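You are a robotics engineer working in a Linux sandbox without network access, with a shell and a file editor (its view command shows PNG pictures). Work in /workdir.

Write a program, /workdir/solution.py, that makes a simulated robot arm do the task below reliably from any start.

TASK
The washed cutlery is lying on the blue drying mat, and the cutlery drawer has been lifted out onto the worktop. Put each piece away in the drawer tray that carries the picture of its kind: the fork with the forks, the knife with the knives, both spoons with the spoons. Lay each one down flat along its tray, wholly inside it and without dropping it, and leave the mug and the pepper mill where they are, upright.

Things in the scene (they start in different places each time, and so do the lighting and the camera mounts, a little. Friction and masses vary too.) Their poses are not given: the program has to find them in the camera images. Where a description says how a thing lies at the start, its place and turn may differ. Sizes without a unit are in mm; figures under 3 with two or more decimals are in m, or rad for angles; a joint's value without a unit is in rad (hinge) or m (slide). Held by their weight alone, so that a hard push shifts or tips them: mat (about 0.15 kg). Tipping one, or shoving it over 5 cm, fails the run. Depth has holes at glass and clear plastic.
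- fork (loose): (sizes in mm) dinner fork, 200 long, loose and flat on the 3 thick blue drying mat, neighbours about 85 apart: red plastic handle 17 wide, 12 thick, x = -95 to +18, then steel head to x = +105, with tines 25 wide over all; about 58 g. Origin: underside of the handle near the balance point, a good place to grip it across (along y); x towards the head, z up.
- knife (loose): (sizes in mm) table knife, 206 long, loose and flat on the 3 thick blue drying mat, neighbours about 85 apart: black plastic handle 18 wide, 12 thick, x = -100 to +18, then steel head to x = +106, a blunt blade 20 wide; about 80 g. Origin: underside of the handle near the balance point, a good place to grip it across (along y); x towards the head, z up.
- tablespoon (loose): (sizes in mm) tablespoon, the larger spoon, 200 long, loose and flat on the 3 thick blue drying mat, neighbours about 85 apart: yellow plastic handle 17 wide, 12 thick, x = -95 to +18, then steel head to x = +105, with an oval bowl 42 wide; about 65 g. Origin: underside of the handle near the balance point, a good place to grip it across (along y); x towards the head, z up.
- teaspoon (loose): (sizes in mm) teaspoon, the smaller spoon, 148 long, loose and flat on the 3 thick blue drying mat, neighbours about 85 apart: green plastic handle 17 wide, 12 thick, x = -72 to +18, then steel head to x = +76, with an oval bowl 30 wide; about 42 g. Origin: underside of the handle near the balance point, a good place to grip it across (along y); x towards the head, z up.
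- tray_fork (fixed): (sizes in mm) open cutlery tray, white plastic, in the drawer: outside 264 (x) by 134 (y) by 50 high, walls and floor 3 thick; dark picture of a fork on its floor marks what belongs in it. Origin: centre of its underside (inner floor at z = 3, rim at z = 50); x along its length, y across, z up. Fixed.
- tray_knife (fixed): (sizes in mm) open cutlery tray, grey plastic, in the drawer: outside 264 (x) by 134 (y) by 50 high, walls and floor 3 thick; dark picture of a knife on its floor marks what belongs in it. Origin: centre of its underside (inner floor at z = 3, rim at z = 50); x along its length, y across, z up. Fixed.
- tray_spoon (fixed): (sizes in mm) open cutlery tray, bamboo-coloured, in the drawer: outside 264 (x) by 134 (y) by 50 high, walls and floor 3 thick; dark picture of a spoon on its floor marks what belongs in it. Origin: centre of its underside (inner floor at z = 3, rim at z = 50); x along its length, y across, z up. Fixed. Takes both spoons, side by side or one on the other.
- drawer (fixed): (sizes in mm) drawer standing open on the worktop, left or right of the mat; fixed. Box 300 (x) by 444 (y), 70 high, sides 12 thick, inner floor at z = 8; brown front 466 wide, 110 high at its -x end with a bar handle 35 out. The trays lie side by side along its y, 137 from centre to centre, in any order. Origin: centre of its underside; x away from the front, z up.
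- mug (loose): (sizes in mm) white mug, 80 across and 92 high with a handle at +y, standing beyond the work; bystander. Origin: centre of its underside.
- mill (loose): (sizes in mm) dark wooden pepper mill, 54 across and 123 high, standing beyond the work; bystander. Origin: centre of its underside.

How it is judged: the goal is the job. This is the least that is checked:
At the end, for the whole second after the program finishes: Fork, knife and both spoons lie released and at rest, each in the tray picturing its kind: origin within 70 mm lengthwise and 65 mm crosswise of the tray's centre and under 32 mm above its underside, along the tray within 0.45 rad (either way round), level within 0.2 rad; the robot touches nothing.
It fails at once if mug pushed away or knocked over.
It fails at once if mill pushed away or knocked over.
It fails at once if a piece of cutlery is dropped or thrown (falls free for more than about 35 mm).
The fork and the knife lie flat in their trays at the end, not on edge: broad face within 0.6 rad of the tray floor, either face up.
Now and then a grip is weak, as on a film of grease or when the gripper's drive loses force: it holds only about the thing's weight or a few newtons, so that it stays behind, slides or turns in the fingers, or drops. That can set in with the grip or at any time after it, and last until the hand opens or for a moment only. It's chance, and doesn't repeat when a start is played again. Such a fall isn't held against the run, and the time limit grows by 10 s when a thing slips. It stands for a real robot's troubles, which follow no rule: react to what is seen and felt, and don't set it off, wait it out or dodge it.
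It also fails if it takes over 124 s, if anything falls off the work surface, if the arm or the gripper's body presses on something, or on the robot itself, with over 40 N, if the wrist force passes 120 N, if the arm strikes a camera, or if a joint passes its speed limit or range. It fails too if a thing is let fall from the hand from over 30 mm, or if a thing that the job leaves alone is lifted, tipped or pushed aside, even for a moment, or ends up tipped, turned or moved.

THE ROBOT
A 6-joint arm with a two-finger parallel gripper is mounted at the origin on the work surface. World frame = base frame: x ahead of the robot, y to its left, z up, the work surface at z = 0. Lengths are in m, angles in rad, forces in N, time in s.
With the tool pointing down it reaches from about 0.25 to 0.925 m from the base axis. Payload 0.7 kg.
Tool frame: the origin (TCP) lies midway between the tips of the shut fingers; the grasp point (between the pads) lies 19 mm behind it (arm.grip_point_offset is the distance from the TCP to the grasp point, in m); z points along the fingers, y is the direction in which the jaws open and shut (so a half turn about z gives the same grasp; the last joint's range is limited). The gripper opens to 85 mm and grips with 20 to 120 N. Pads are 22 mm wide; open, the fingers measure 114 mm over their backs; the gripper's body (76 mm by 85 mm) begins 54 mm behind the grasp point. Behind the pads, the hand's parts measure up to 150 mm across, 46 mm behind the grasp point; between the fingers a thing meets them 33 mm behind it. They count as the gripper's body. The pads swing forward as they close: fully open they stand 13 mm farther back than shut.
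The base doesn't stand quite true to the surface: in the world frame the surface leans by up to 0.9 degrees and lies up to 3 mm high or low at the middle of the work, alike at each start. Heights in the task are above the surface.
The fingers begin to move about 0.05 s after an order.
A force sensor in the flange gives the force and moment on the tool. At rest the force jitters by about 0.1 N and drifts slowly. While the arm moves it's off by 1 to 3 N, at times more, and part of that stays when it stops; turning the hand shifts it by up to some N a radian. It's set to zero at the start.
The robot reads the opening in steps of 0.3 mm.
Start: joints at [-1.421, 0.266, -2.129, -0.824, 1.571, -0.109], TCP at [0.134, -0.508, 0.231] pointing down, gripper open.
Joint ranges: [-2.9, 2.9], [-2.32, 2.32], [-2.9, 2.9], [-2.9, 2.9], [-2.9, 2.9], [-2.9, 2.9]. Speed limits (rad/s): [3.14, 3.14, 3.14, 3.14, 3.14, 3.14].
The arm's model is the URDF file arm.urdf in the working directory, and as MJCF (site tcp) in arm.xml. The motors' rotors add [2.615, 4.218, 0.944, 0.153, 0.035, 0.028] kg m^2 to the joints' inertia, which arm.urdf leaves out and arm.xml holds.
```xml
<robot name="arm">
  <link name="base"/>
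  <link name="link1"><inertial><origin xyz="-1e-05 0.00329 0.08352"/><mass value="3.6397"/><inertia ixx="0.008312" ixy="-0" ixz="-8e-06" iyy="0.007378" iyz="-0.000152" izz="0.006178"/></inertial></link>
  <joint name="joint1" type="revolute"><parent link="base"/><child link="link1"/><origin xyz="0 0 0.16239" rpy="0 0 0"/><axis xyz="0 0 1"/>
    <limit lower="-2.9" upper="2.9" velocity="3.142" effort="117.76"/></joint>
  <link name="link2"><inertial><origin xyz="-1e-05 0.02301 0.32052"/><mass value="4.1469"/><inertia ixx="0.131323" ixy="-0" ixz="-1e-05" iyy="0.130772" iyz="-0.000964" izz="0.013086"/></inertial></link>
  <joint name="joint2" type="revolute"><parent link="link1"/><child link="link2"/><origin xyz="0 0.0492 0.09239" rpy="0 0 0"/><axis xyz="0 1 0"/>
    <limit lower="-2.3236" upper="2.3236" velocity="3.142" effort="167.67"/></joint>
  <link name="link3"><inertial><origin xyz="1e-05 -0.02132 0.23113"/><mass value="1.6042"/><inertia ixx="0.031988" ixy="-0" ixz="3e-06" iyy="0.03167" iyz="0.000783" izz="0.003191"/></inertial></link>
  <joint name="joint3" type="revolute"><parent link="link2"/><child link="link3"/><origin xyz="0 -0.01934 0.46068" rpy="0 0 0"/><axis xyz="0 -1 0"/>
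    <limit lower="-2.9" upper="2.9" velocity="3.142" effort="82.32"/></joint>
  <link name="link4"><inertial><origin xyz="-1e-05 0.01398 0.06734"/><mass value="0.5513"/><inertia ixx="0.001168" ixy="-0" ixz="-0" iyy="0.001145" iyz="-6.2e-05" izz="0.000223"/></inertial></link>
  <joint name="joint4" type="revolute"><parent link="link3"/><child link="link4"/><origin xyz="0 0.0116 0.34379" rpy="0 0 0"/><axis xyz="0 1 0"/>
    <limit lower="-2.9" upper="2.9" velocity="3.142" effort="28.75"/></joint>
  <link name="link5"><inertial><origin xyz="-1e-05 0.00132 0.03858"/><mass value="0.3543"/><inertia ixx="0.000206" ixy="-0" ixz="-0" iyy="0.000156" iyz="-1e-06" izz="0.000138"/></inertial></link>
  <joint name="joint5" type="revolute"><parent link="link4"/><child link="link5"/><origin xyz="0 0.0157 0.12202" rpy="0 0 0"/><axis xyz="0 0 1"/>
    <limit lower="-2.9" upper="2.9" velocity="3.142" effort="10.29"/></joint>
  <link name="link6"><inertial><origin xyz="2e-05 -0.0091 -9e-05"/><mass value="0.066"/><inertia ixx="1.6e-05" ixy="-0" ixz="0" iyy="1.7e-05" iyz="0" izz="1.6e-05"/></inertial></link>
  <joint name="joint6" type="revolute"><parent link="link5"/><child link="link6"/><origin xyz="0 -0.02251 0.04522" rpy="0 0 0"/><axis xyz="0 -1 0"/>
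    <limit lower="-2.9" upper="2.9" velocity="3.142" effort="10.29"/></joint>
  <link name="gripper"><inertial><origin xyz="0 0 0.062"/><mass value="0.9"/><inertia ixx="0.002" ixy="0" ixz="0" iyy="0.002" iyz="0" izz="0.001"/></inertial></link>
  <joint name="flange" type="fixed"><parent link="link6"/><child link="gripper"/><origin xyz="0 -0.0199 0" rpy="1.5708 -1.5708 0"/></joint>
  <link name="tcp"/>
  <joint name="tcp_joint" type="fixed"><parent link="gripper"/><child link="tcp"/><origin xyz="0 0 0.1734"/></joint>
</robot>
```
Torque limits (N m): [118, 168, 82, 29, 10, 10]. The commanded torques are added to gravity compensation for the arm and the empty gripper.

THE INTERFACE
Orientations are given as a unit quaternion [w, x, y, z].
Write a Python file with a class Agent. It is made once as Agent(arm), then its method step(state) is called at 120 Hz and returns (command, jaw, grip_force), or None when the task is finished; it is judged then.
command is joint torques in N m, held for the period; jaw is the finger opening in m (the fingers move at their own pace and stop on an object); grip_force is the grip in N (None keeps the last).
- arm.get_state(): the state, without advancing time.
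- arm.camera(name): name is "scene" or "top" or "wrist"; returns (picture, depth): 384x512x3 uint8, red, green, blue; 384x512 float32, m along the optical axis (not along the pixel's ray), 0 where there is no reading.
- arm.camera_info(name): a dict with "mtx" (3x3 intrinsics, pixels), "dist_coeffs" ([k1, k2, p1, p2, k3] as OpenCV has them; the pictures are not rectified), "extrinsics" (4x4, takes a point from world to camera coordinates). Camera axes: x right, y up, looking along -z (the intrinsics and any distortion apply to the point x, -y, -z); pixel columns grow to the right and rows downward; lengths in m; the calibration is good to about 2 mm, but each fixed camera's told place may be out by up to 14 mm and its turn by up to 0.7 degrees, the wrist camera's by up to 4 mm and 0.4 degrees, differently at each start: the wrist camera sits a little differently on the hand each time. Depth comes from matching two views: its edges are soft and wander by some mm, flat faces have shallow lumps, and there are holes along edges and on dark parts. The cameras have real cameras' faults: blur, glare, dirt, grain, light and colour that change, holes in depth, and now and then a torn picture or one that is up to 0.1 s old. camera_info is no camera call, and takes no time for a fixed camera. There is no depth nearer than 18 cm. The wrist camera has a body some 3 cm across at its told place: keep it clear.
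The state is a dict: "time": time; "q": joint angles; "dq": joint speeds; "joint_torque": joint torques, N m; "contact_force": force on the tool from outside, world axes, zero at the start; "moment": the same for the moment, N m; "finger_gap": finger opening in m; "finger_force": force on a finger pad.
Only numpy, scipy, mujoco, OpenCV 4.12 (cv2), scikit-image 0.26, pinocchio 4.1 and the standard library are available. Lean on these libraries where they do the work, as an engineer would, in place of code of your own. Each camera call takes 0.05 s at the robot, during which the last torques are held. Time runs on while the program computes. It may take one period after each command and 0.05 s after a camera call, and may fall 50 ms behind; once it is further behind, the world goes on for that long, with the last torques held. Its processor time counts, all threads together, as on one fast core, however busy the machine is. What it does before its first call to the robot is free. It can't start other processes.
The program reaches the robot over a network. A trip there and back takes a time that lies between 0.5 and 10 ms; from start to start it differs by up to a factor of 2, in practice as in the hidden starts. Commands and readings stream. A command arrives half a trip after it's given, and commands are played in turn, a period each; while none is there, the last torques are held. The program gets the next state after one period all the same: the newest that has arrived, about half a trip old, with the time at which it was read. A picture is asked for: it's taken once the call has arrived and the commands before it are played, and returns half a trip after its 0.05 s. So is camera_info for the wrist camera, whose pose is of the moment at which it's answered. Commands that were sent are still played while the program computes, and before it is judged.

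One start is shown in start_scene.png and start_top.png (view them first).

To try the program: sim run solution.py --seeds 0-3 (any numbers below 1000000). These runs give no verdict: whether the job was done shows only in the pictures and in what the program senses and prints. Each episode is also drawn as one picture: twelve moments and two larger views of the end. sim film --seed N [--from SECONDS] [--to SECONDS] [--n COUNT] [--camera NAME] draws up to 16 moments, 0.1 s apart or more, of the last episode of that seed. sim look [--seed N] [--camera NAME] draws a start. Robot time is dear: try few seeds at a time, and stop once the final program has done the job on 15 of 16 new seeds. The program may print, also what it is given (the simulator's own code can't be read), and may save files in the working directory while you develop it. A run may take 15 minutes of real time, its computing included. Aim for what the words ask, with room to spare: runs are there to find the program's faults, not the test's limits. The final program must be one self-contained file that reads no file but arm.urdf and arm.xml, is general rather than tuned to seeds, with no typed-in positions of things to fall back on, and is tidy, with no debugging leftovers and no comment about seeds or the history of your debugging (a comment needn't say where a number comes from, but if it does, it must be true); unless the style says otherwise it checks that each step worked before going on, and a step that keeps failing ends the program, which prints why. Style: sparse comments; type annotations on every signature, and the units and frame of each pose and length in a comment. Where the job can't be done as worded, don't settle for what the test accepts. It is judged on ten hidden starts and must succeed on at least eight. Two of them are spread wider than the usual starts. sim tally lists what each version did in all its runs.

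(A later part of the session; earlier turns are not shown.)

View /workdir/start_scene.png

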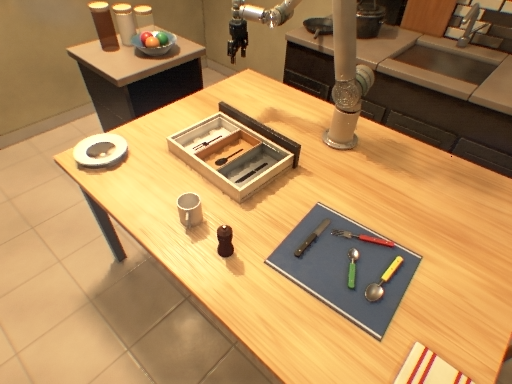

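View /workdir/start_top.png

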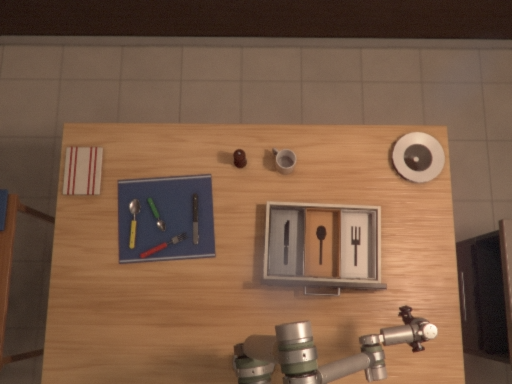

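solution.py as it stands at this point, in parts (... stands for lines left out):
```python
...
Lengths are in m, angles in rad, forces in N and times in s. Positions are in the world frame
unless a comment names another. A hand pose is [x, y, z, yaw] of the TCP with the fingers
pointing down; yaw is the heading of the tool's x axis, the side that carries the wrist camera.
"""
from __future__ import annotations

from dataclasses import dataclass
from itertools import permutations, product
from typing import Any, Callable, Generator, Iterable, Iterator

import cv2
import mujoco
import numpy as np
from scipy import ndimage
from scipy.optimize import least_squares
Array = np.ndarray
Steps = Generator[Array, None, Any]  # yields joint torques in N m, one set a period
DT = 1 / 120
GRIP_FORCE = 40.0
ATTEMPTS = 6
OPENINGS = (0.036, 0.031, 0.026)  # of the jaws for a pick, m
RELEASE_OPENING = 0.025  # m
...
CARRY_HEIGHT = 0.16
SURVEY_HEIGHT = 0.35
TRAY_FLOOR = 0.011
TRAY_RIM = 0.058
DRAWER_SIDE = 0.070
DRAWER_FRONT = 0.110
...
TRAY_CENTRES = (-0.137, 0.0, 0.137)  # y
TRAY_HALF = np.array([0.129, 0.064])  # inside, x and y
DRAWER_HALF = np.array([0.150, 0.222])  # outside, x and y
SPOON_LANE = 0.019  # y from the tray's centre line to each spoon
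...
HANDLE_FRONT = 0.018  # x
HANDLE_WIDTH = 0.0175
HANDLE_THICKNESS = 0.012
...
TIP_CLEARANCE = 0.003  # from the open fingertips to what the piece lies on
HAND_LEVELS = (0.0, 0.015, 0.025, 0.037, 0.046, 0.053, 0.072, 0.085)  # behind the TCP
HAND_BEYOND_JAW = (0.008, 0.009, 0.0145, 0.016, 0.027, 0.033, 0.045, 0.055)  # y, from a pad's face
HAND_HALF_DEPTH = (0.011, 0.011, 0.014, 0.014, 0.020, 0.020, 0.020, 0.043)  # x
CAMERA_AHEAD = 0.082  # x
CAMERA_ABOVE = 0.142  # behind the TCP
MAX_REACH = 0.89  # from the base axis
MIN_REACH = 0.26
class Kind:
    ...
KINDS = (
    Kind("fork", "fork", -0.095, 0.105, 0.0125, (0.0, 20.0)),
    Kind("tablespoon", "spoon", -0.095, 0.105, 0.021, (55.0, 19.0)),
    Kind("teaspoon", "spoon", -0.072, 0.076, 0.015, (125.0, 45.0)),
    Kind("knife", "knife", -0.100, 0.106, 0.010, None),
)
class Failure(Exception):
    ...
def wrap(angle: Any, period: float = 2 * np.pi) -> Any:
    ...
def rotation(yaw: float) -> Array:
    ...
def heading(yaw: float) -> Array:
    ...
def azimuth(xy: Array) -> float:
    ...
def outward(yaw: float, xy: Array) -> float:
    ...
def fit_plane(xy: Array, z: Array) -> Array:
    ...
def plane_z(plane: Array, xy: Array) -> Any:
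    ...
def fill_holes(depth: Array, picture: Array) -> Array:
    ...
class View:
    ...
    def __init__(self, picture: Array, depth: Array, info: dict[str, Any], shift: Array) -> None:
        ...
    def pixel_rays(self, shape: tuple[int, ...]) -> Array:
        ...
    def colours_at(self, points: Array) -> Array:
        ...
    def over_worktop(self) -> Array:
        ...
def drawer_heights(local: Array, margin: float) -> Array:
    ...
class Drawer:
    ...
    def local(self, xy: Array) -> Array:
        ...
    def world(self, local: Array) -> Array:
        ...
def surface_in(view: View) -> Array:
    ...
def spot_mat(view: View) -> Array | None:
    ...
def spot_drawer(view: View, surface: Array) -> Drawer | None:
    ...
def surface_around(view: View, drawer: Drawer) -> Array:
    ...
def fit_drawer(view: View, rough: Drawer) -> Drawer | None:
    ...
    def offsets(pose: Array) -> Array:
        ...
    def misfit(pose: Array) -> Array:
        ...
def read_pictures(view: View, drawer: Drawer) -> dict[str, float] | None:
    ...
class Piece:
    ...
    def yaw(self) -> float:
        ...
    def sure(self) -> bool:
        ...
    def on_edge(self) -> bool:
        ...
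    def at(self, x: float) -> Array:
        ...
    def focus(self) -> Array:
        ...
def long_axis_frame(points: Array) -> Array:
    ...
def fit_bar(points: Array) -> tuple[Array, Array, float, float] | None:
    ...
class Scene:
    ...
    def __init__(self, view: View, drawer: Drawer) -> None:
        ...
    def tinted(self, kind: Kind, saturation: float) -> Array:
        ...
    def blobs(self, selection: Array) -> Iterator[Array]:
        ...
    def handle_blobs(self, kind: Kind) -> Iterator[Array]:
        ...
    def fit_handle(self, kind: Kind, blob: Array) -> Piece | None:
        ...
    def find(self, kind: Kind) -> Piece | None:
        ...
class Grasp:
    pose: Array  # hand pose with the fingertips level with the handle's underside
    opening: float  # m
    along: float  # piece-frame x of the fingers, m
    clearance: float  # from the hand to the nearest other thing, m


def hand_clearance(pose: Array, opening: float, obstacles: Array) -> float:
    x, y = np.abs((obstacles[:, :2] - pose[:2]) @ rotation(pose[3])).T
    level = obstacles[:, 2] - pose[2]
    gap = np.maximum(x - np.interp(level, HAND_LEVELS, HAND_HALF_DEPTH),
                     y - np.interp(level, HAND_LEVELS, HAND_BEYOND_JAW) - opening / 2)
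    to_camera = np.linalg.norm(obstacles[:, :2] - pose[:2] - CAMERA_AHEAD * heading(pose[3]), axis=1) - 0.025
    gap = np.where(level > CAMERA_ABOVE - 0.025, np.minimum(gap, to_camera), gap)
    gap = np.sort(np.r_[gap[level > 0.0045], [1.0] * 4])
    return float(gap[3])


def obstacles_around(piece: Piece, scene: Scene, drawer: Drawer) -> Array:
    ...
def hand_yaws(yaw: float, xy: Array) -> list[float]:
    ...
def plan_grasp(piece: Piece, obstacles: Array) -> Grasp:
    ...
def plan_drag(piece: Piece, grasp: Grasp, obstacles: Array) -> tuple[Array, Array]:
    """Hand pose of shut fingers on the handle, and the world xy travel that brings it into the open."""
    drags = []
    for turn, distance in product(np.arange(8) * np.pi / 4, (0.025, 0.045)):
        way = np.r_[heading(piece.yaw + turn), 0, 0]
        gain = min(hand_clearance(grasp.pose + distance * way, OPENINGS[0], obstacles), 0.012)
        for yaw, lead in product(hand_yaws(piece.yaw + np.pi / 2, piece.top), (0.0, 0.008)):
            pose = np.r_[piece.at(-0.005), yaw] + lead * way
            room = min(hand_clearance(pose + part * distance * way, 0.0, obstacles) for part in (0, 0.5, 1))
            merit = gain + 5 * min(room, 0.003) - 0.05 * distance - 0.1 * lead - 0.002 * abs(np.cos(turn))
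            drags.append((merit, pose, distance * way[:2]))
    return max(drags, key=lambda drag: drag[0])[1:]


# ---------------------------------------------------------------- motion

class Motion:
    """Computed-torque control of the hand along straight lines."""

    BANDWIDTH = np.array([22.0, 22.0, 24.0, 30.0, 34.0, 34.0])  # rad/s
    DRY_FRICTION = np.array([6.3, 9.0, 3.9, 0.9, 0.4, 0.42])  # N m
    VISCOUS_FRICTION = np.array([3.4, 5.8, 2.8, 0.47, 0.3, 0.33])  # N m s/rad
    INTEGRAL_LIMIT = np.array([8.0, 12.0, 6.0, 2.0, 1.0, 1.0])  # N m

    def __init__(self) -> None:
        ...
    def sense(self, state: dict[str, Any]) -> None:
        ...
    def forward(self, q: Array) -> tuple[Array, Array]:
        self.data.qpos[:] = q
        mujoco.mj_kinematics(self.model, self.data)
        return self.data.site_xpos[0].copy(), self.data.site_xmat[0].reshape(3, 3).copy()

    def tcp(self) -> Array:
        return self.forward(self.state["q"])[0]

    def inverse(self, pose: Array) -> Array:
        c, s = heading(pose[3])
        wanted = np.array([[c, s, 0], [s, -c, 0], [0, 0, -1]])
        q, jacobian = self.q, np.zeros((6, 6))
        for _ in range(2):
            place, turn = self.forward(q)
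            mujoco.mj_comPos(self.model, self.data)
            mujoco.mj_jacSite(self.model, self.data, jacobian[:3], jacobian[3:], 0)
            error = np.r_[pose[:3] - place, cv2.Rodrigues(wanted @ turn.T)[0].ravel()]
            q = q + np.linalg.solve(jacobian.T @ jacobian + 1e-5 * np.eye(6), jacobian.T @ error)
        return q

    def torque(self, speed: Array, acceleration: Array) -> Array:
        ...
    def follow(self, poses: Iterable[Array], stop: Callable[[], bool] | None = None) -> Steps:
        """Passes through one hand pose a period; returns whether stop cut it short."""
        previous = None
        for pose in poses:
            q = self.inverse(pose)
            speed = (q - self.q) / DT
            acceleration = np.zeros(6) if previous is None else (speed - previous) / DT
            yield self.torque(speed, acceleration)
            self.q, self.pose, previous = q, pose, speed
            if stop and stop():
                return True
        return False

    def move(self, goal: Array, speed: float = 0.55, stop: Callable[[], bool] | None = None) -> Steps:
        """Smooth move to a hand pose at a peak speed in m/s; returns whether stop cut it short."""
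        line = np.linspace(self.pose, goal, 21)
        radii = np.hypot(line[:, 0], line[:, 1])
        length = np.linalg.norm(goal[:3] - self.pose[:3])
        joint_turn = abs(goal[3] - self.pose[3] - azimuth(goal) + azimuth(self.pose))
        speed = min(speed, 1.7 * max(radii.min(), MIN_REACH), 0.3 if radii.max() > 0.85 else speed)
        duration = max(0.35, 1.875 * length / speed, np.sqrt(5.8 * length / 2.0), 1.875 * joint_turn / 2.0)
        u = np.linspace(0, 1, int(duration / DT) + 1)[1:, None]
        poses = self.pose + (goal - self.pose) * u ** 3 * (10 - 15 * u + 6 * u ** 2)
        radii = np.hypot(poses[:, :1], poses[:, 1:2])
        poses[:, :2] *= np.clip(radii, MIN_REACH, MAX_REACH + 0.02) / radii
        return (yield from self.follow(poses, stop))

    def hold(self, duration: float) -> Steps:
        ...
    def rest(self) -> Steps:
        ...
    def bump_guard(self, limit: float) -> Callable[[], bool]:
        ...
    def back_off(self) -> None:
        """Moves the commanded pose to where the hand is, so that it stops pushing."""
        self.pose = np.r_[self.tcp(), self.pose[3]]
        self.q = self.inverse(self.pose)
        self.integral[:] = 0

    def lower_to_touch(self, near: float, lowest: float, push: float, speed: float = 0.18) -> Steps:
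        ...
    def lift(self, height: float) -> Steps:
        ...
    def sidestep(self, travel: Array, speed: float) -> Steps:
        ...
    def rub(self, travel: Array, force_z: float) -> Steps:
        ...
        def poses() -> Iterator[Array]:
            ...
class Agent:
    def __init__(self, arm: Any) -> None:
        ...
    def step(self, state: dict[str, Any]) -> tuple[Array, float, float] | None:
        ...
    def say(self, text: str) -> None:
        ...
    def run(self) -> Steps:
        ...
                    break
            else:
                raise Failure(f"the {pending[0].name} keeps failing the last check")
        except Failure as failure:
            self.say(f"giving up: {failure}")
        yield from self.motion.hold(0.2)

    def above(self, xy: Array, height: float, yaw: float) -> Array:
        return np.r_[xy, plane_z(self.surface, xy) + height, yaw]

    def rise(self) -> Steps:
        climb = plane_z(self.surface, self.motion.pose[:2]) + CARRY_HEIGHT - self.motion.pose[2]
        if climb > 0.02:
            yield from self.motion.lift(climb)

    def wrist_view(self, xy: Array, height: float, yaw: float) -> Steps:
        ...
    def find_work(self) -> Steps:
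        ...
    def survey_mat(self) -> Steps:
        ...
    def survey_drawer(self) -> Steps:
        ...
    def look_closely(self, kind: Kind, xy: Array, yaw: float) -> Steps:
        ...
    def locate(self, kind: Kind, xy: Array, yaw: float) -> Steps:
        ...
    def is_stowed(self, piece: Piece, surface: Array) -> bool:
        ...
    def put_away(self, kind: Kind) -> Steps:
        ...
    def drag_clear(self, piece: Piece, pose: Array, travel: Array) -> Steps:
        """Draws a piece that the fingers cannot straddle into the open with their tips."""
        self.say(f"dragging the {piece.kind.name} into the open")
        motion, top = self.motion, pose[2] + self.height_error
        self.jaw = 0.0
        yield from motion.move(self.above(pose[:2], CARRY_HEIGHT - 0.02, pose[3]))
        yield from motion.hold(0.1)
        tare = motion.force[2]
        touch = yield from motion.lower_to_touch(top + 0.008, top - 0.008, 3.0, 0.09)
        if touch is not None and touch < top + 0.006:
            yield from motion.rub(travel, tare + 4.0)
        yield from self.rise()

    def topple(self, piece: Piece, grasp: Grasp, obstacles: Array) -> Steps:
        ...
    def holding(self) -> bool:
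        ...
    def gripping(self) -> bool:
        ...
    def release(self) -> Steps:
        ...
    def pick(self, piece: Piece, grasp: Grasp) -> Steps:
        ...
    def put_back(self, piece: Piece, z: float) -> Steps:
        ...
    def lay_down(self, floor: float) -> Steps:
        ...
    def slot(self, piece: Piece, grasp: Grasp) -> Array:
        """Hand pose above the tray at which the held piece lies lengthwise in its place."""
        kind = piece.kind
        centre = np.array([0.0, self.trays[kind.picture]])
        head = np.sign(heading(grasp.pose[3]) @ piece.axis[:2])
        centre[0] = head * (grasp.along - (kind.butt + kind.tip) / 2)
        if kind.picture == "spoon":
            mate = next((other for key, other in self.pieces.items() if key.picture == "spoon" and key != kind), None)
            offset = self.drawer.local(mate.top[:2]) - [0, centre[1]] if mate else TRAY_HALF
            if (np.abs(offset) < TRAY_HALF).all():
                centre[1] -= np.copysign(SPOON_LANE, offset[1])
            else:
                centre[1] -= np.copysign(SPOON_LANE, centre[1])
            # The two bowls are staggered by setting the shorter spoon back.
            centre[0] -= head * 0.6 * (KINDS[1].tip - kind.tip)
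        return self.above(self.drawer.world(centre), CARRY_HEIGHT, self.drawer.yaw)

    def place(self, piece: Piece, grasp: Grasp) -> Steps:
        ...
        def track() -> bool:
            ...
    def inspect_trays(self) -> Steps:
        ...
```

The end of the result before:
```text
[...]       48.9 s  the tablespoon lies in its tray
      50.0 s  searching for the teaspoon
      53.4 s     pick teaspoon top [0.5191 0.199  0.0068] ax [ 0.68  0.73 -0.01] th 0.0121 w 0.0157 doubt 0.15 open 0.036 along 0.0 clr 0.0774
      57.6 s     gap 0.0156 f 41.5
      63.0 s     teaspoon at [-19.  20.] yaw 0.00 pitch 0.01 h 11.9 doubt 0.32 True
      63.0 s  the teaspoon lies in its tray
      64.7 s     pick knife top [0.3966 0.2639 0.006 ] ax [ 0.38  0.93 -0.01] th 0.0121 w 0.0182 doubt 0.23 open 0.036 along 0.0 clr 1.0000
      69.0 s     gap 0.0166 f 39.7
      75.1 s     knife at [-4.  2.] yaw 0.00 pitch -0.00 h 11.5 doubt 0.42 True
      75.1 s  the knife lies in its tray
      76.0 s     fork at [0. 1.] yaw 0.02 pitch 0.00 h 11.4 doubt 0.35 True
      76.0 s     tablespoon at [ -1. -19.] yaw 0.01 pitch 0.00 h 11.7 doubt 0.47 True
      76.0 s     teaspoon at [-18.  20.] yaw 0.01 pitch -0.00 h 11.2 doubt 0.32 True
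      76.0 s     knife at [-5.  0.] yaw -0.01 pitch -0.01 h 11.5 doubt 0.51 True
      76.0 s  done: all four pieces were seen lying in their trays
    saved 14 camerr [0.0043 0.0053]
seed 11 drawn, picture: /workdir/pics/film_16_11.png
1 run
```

```bash
cd /workdir; python - <<'E'
s=open('solution.py').read()
def rep(a,b):
    global s
    assert s.count(a)==1,(s.count(a),a); s=s.replace(a,b)
def between(a,b,new):
    global s
    i=s.index(a); j=s.index(b,i) if b else len(s); s=s[:i]+new+s[j:]
between("    def move(self","    def hold(",'''    def path(self, goal: Array, count: int) -> Array:
        """Hand poses, evenly spaced in time, of a minimum-jerk line to goal that stays within reach."""
        u = np.linspace(0, 1, count + 1)[1:, None]
        poses = self.pose + (goal - self.pose) * u ** 3 * (10 - 15 * u + 6 * u ** 2)
        radii = np.hypot(poses[:, :1], poses[:, 1:2])
        poses[:, :2] *= np.clip(radii, MIN_REACH, MAX_REACH + 0.02) / radii
        return poses

    def move(self, goal: Array, speed: float = 0.55, stop: Callable[[], bool] | None = None) -> Steps:
        """Smooth move to a hand pose at a peak speed in m/s; returns whether stop cut it short."""
        samples = 20
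        joints = list(accumulate(self.path(goal, samples), self.inverse, initial=self.q))
        length = np.linalg.norm(goal[:3] - self.pose[:3])
        duration = max(0.35, 1.875 * length / speed, np.sqrt(5.8 * length / self.ACCELERATION),
                       np.abs(np.diff(joints, axis=0)).max() * samples / self.JOINT_SPEED)
        return (yield from self.follow(self.path(goal, int(duration / DT)), stop))

''')
rep("def inverse(self, pose: Array) -> Array:\n","def inverse(self, q: Array, pose: Array) -> Array:\n        \"\"\"Joint angles near q that give a hand pose.\"\"\"\n")
rep("q, jacobian = self.q, np.zeros((6, 6))","jacobian = np.zeros((6, 6))")
rep("q = self.inverse(pose)","q = self.inverse(self.q, pose)")
rep("self.inverse(self.pose)","self.inverse(self.q, self.pose)")
rep("import permutations","import accumulate, permutations")
rep("    BANDWIDTH =","    JOINT_SPEED = 2.0  # rad/s\n    ACCELERATION = 2.0  # of the TCP, m/s^2\n    BANDWIDTH =")
rep("""            mate = next((other for key, other in self.pieces.items() if key.picture == "spoon" and key != kind), None)
""","""            other = next(spoon for spoon in KINDS if spoon.picture == "spoon" and spoon != kind)
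            mate = self.pieces.get(other)
""")
rep("0.6 * (KINDS[1].tip - kind.tip)","0.6 * max(0.0, other.tip - kind.tip)")
rep('''        """Draws a piece that the fingers cannot straddle into the open with their tips."""''','''        """Presses the fingertips on a hemmed-in piece at a hand pose and draws it by a world xy travel."""''')
rep('''    def above(self, xy: Array, height: float, yaw: float) -> Array:
''','''    def above(self, xy: Array, height: float, yaw: float) -> Array:
        """Hand pose over world xy at a height above the work surface."""
''')
rep('''def hand_clearance(pose: Array, opening: float, obstacles: Array) -> float:
''','''def hand_clearance(pose: Array, opening: float, obstacles: Array) -> float:
    """Level distance (m) from the hand at a hand pose to world points, a few stray ones aside."""
''')
open('solution.py','w').write(s)
E
python -m pyflakes solution.py 2>/dev/null; sim run solution.py --seeds 100-103
```

```text
seed 100: ran (68.2 s, 1.76 s of it while the program computed)
  peaks (forces smoothed over 0.04 s; joint_speed as a share of its limit): {'wrist_N': 8.19, 'joint_speed': 0.62}
  printed:
       9.3 s  trays from right to left: fork, spoon, knife
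      23.2 s  the fork lies in its tray
      36.4 s  the tablespoon lies in its tray
      42.1 s  no firm grip on the teaspoon
      54.2 s  the teaspoon lies in its tray
      65.3 s  the knife lies in its tray
      66.5 s  done: all four pieces were seen lying in their trays
seed 101: ran (63.0 s, 1.6 s of it while the program computed)
  peaks (forces smoothed over 0.04 s; joint_speed as a share of its limit): {'wrist_N': 9.1, 'joint_speed': 0.62}
  printed:
       8.4 s  trays from right to left: knife, fork, spoon
      20.3 s  the fork lies in its tray
      33.9 s  the tablespoon lies in its tray
      47.2 s  the teaspoon lies in its tray
      60.1 s  the knife lies in its tray
      61.2 s  done: all four pieces were seen lying in their trays
seed 102: ran (66.17 s, 1.67 s of it while the program computed)
  peaks (forces smoothed over 0.04 s; joint_speed as a share of its limit): {'wrist_N': 7.93, 'joint_speed': 0.62}
  printed:
      10.1 s  trays from right to left: spoon, fork, knife
      23.2 s  the fork lies in its tray
      36.5 s  the tablespoon lies in its tray
      49.6 s  the teaspoon lies in its tray
      63.3 s  the knife lies in its tray
      64.4 s  done: all four pieces were seen lying in their trays
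seed 103: ran (60.74 s, 1.67 s of it while the program computed)
  peaks (forces smoothed over 0.04 s; joint_speed as a share of its limit): {'wrist_N': 8.45, 'joint_speed': 0.62}
  printed:
       8.6 s  trays from right to left: fork, spoon, knife
      21.6 s  the fork lies in its tray
      33.8 s  the tablespoon lies in its tray
      45.3 s  the teaspoon lies in its tray
      57.9 s  the knife lies in its tray
      59.0 s  done: all four pieces were seen lying in their trays
seed 100 drawn, picture: /workdir/pics/film_20_100.png
seed 101 drawn, picture: /workdir/pics/film_20_101.png
seed 102 drawn, picture: /workdir/pics/film_20_102.png
seed 103 drawn, picture: /workdir/pics/film_20_103.png
4 run
```

```bash
cd /workdir; sim run solution.py --seeds 104-109 | grep -v "lies in its\|drawn"; cat > mont.py <<'E'
import cv2,glob,sys,numpy as np
im=[cv2.resize(cv2.imread(sorted(glob.glob(f'pics/film_*_{s}.png'))[-1])[675:],None,fx=.8,fy=.8,interpolation=cv2.INTER_AREA) for s in range(int(sys.argv[1]),int(sys.argv[2])+1)]
cv2.imwrite('m.png',np.vstack([np.hstack(im[i:i+2]) for i in range(0,len(im),2)]))
E
python mont.py 100 109
```

View /workdir/m.png

```text
seed 104: ran (66.79 s, 1.71 s of it while the program computed)
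  peaks (forces smoothed over 0.04 s; joint_speed as a share of its limit): {'wrist_N': 9.78, 'joint_speed': 0.62}
  printed:
       9.1 s  trays from right to left: fork, spoon, knife
      15.4 s  the grip on the fork gave way
      65.0 s  done: all four pieces were seen lying in their trays
seed 105: ran (61.53 s, 1.46 s of it while the program computed)
  peaks (forces smoothed over 0.04 s; joint_speed as a share of its limit): {'wrist_N': 8.26, 'joint_speed': 0.62}
  printed:
       9.6 s  trays from right to left: fork, knife, spoon
      59.8 s  done: all four pieces were seen lying in their trays
seed 106: ran (59.81 s, 1.6 s of it while the program computed)
  peaks (forces smoothed over 0.04 s; joint_speed as a share of its limit): {'wrist_N': 10.76, 'joint_speed': 0.62}
  printed:
       8.5 s  trays from right to left: spoon, knife, fork
      58.1 s  done: all four pieces were seen lying in their trays
seed 107: ran (63.39 s, 1.3 s of it while the program computed)
  peaks (forces smoothed over 0.04 s; joint_speed as a share of its limit): {'wrist_N': 10.02, 'joint_speed': 0.62}
  printed:
       9.3 s  trays from right to left: fork, spoon, knife
      61.7 s  done: all four pieces were seen lying in their trays
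seed 108: ran (63.9 s, 1.38 s of it while the program computed)
  peaks (forces smoothed over 0.04 s; joint_speed as a share of its limit): {'wrist_N': 8.31, 'joint_speed': 0.62}
  printed:
       9.2 s  trays from right to left: fork, spoon, knife
      62.2 s  done: all four pieces were seen lying in their trays
seed 109: ran (69.61 s, 1.41 s of it while the program computed)
  peaks (forces smoothed over 0.04 s; joint_speed as a share of its limit): {'wrist_N': 6.46, 'joint_speed': 0.62}
  printed:
       8.0 s  trays from right to left: fork, spoon, knife
      14.8 s  the grip on the fork gave way
      19.8 s  the grip on the fork gave way
      67.9 s  done: all four pieces were seen lying in their trays
6 run
```

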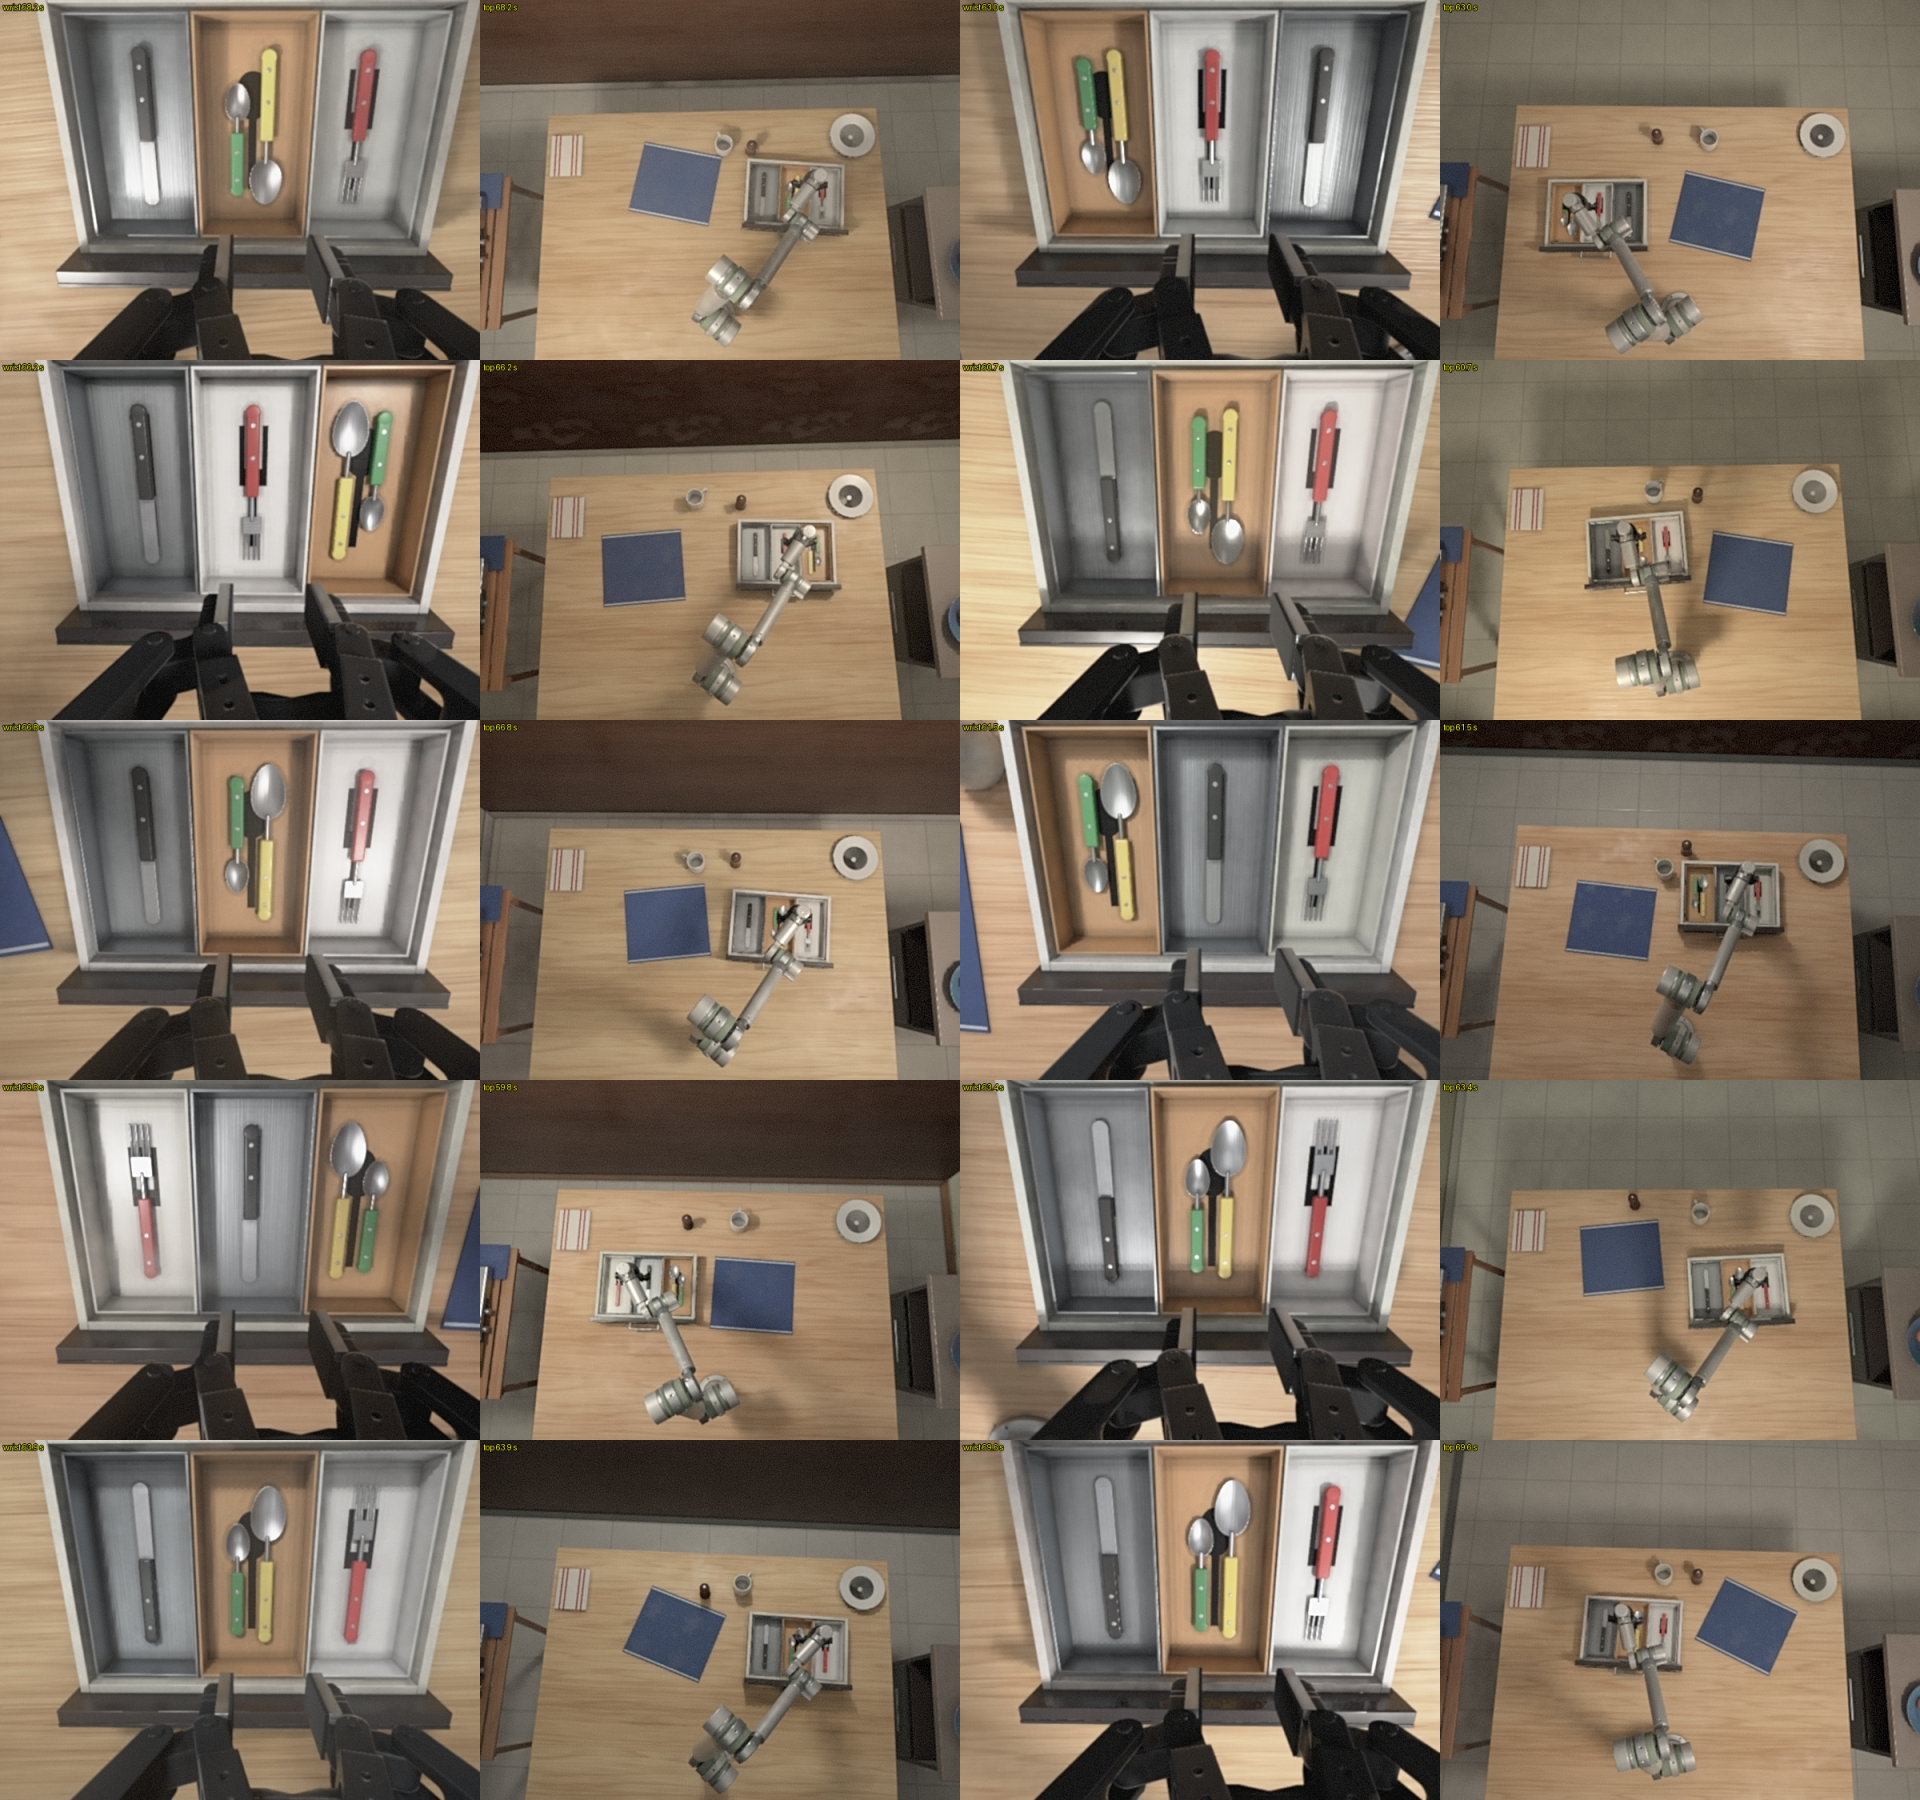

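```bash
cd /workdir; sim run solution.py --seeds 110-115 | grep -v "lies in its\|drawn"; python mont.py 110 115; f=$(sim film --seed 109 --from 13.4 --to 20.2 --n 16 --camera wrist | grep -o '/workdir.*png'); cp $f m2.png
```

View /workdir/m.png

View /workdir/m2.png

```text
seed 110: ran (60.75 s, 1.44 s of it while the program computed)
  peaks (forces smoothed over 0.04 s; joint_speed as a share of its limit): {'wrist_N': 9.76, 'joint_speed': 0.62}
  printed:
       8.6 s  trays from right to left: fork, spoon, knife
      59.0 s  done: all four pieces were seen lying in their trays
seed 111: ran (67.06 s, 1.58 s of it while the program computed)
  peaks (forces smoothed over 0.04 s; joint_speed as a share of its limit): {'wrist_N': 8.53, 'joint_speed': 0.62}
  printed:
       9.5 s  trays from right to left: spoon, fork, knife
      65.4 s  done: all four pieces were seen lying in their trays
seed 112: ran (67.13 s, 1.52 s of it while the program computed)
  peaks (forces smoothed over 0.04 s; joint_speed as a share of its limit): {'wrist_N': 7.99, 'joint_speed': 0.62}
  printed:
       9.4 s  trays from right to left: fork, spoon, knife
      28.4 s  the grip on the tablespoon gave way
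      65.4 s  done: all four pieces were seen lying in their trays
seed 113: ran (65.12 s, 1.17 s of it while the program computed)
  peaks (forces smoothed over 0.04 s; joint_speed as a share of its limit): {'wrist_N': 10.49, 'joint_speed': 0.62}
  printed:
       9.7 s  trays from right to left: spoon, knife, fork
      63.4 s  done: all four pieces were seen lying in their trays
seed 114: ran (57.92 s, 1.46 s of it while the program computed)
  peaks (forces smoothed over 0.04 s; joint_speed as a share of its limit): {'wrist_N': 9.37, 'joint_speed': 0.62}
  printed:
       8.0 s  trays from right to left: spoon, fork, knife
      56.2 s  done: all four pieces were seen lying in their trays
seed 115: ran (65.81 s, 1.39 s of it while the program computed)
  peaks (forces smoothed over 0.04 s; joint_speed as a share of its limit): {'wrist_N': 8.75, 'joint_speed': 0.62}
  printed:
       8.3 s  trays from right to left: knife, fork, spoon
      64.1 s  done: all four pieces were seen lying in their trays
6 run
```

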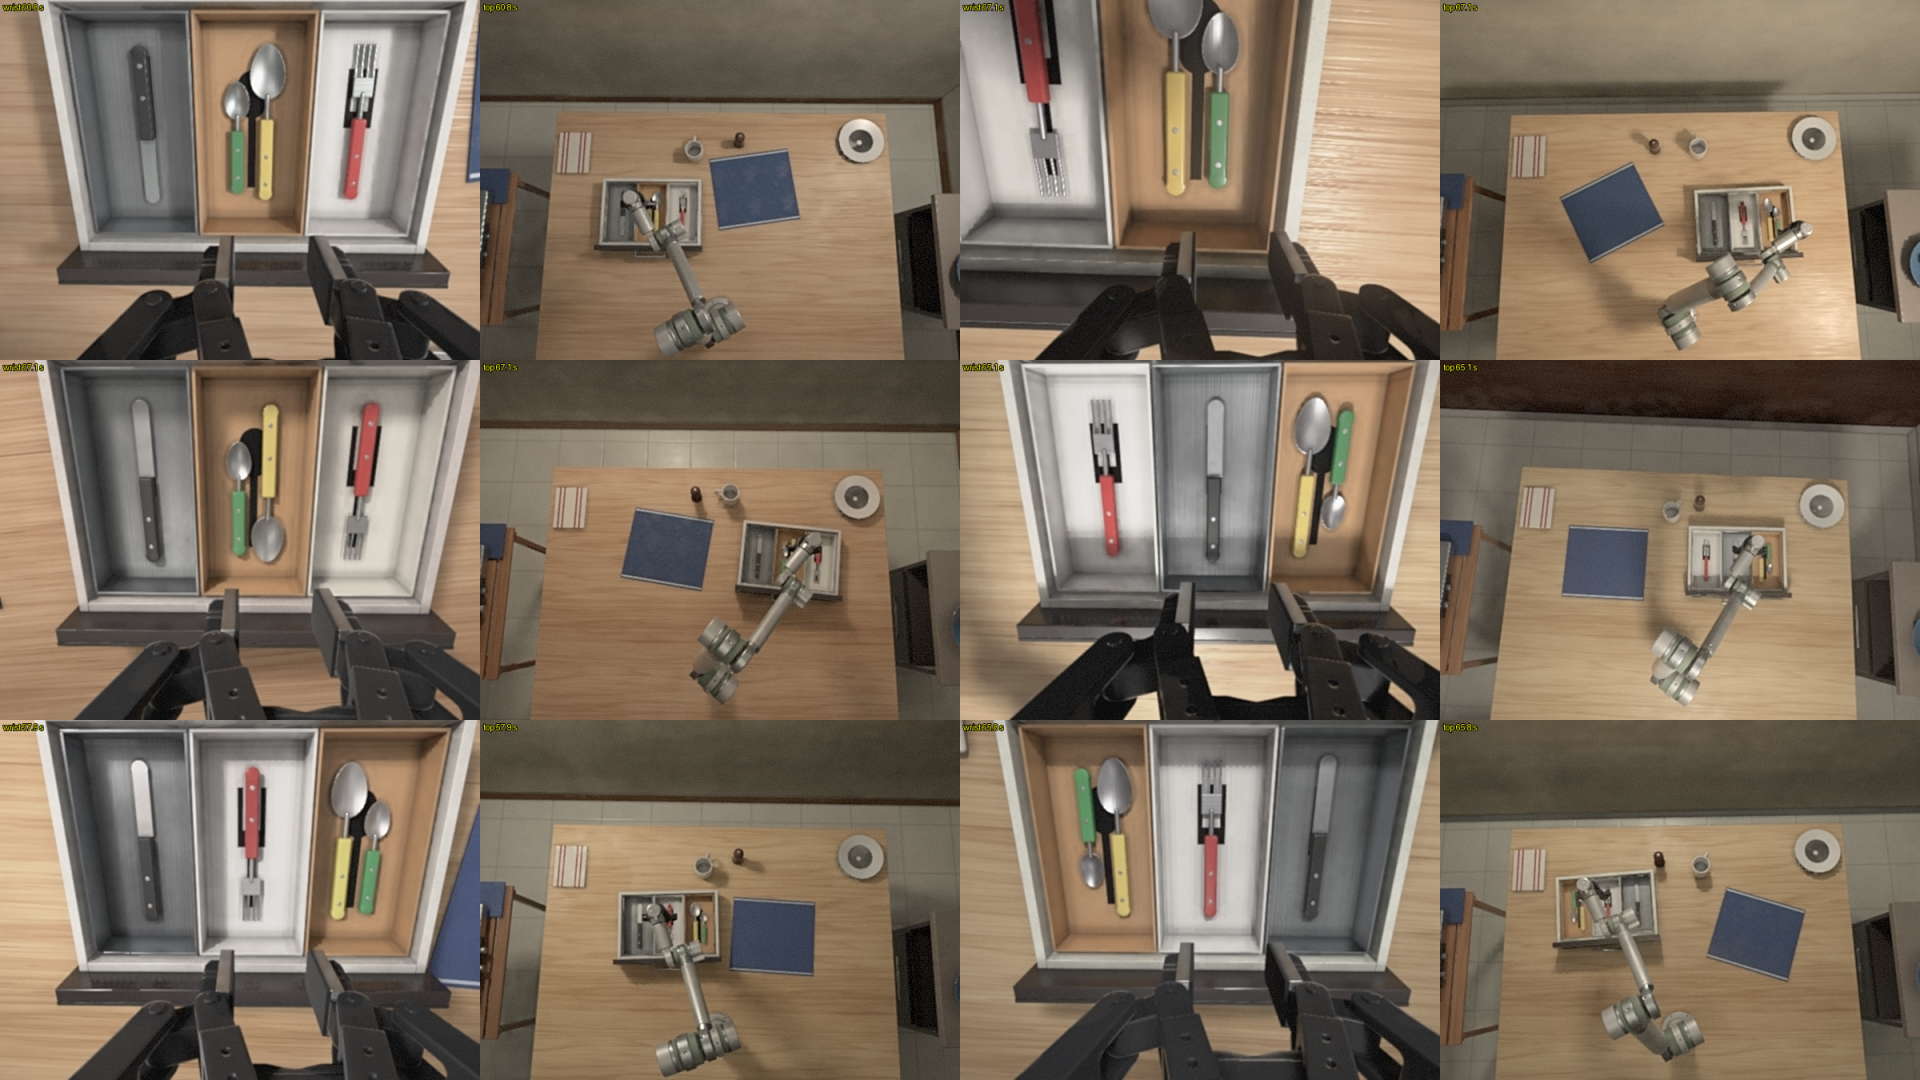

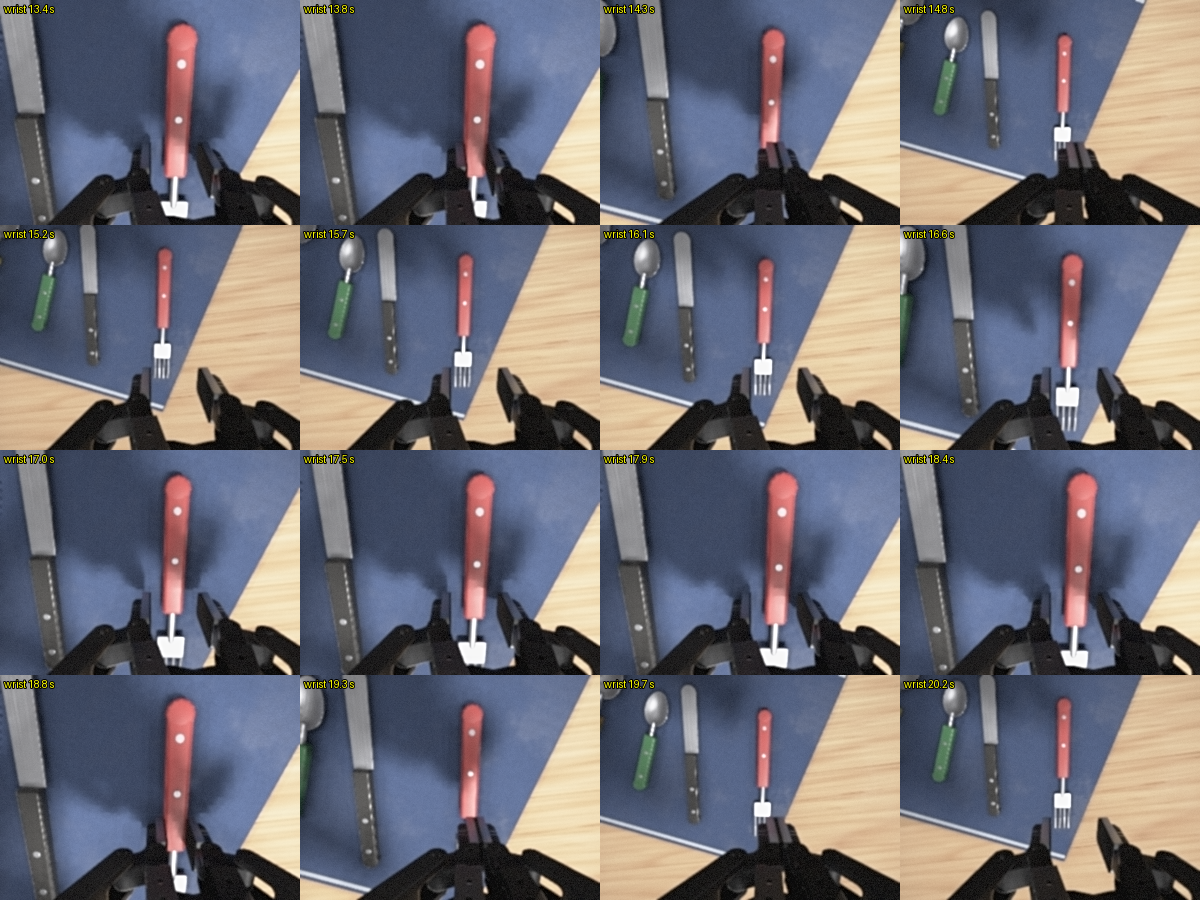

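```bash
cd /workdir; python - <<'E'
import ast,re
s=open('solution.py').read();t=ast.parse(s)
for n in ast.walk(t):
    if isinstance(n,ast.FunctionDef):
        if n.returns is None or any(a.annotation is None and a.arg!='self' for a in n.args.args): print('unannotated',n.name)
        if len(re.findall(r'\b'+n.name+r'\b',s))<2: print('unused',n.name)
for w in set(re.findall(r'\b[A-Z_]{4,}\b',s)):
    if len(re.findall(r'(?<!cv2\.)\b'+w+r'\b',s))==1: print('once',w)
print(len(s.splitlines()), re.findall(r'dbg|seed|pickle|open\(',s))
E
sim tally solution.py; rm -rf d dbg.py old.py base.py probe.py a.py ed.py off.py sh.py mont.py inj*.txt wrap.txt m*.png __pycache__; ls
```

```text
1006 []
version 1, probe.py: 2 runs, on seeds 1-2; peak wrist force 0 N, highest fall 0 mm, largest shift of a thing to be left alone 0 mm
version 2, base.py: 3 runs, on seeds 1,4,11; peak wrist force 2 N, highest fall 0 mm, largest shift of a thing to be left alone 0 mm
version 3, dbg.py: 2 runs, on seeds 0,4; peak wrist force 10 N, highest fall 0 mm, largest shift of a thing to be left alone 0 mm
version 4, dbg.py: 1 runs, on seeds 2; peak wrist force 12 N, highest fall 117 mm, largest shift of a thing to be left alone 0 mm
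version 5, dbg.py: 1 runs, on seeds 2; peak wrist force 12 N, highest fall 115 mm, largest shift of a thing to be left alone 1 mm
version 6, dbg.py: 1 runs, on seeds 3; peak wrist force 10 N, highest fall 11 mm, largest shift of a thing to be left alone 1 mm
version 7, dbg.py: 2 runs, on seeds 6-7; peak wrist force 13 N, highest fall 128 mm, largest shift of a thing to be left alone 1 mm
version 8, dbg.py: 1 runs, on seeds 8; peak wrist force 29 N, highest fall 53 mm, largest shift of a thing to be left alone 0 mm
version 9, dbg.py: 1 runs, on seeds 9; peak wrist force 9 N, highest fall 6 mm, largest shift of a thing to be left alone 0 mm
version 10, dbg.py: 1 runs, on seeds 9; peak wrist force 9 N, highest fall 10 mm, largest shift of a thing to be left alone 1 mm
version 11, dbg.py: 1 runs, on seeds 11; peak wrist force 8 N, highest fall 0 mm, largest shift of a thing to be left alone 1 mm
version 12, solution.py as it stands: 16 runs, on seeds 100-115; peak wrist force 11 N, highest fall 0 mm, largest shift of a thing to be left alone 1 mm
arm.urdf
arm.xml
pics
solution.py
start_scene.png
start_top.png
```

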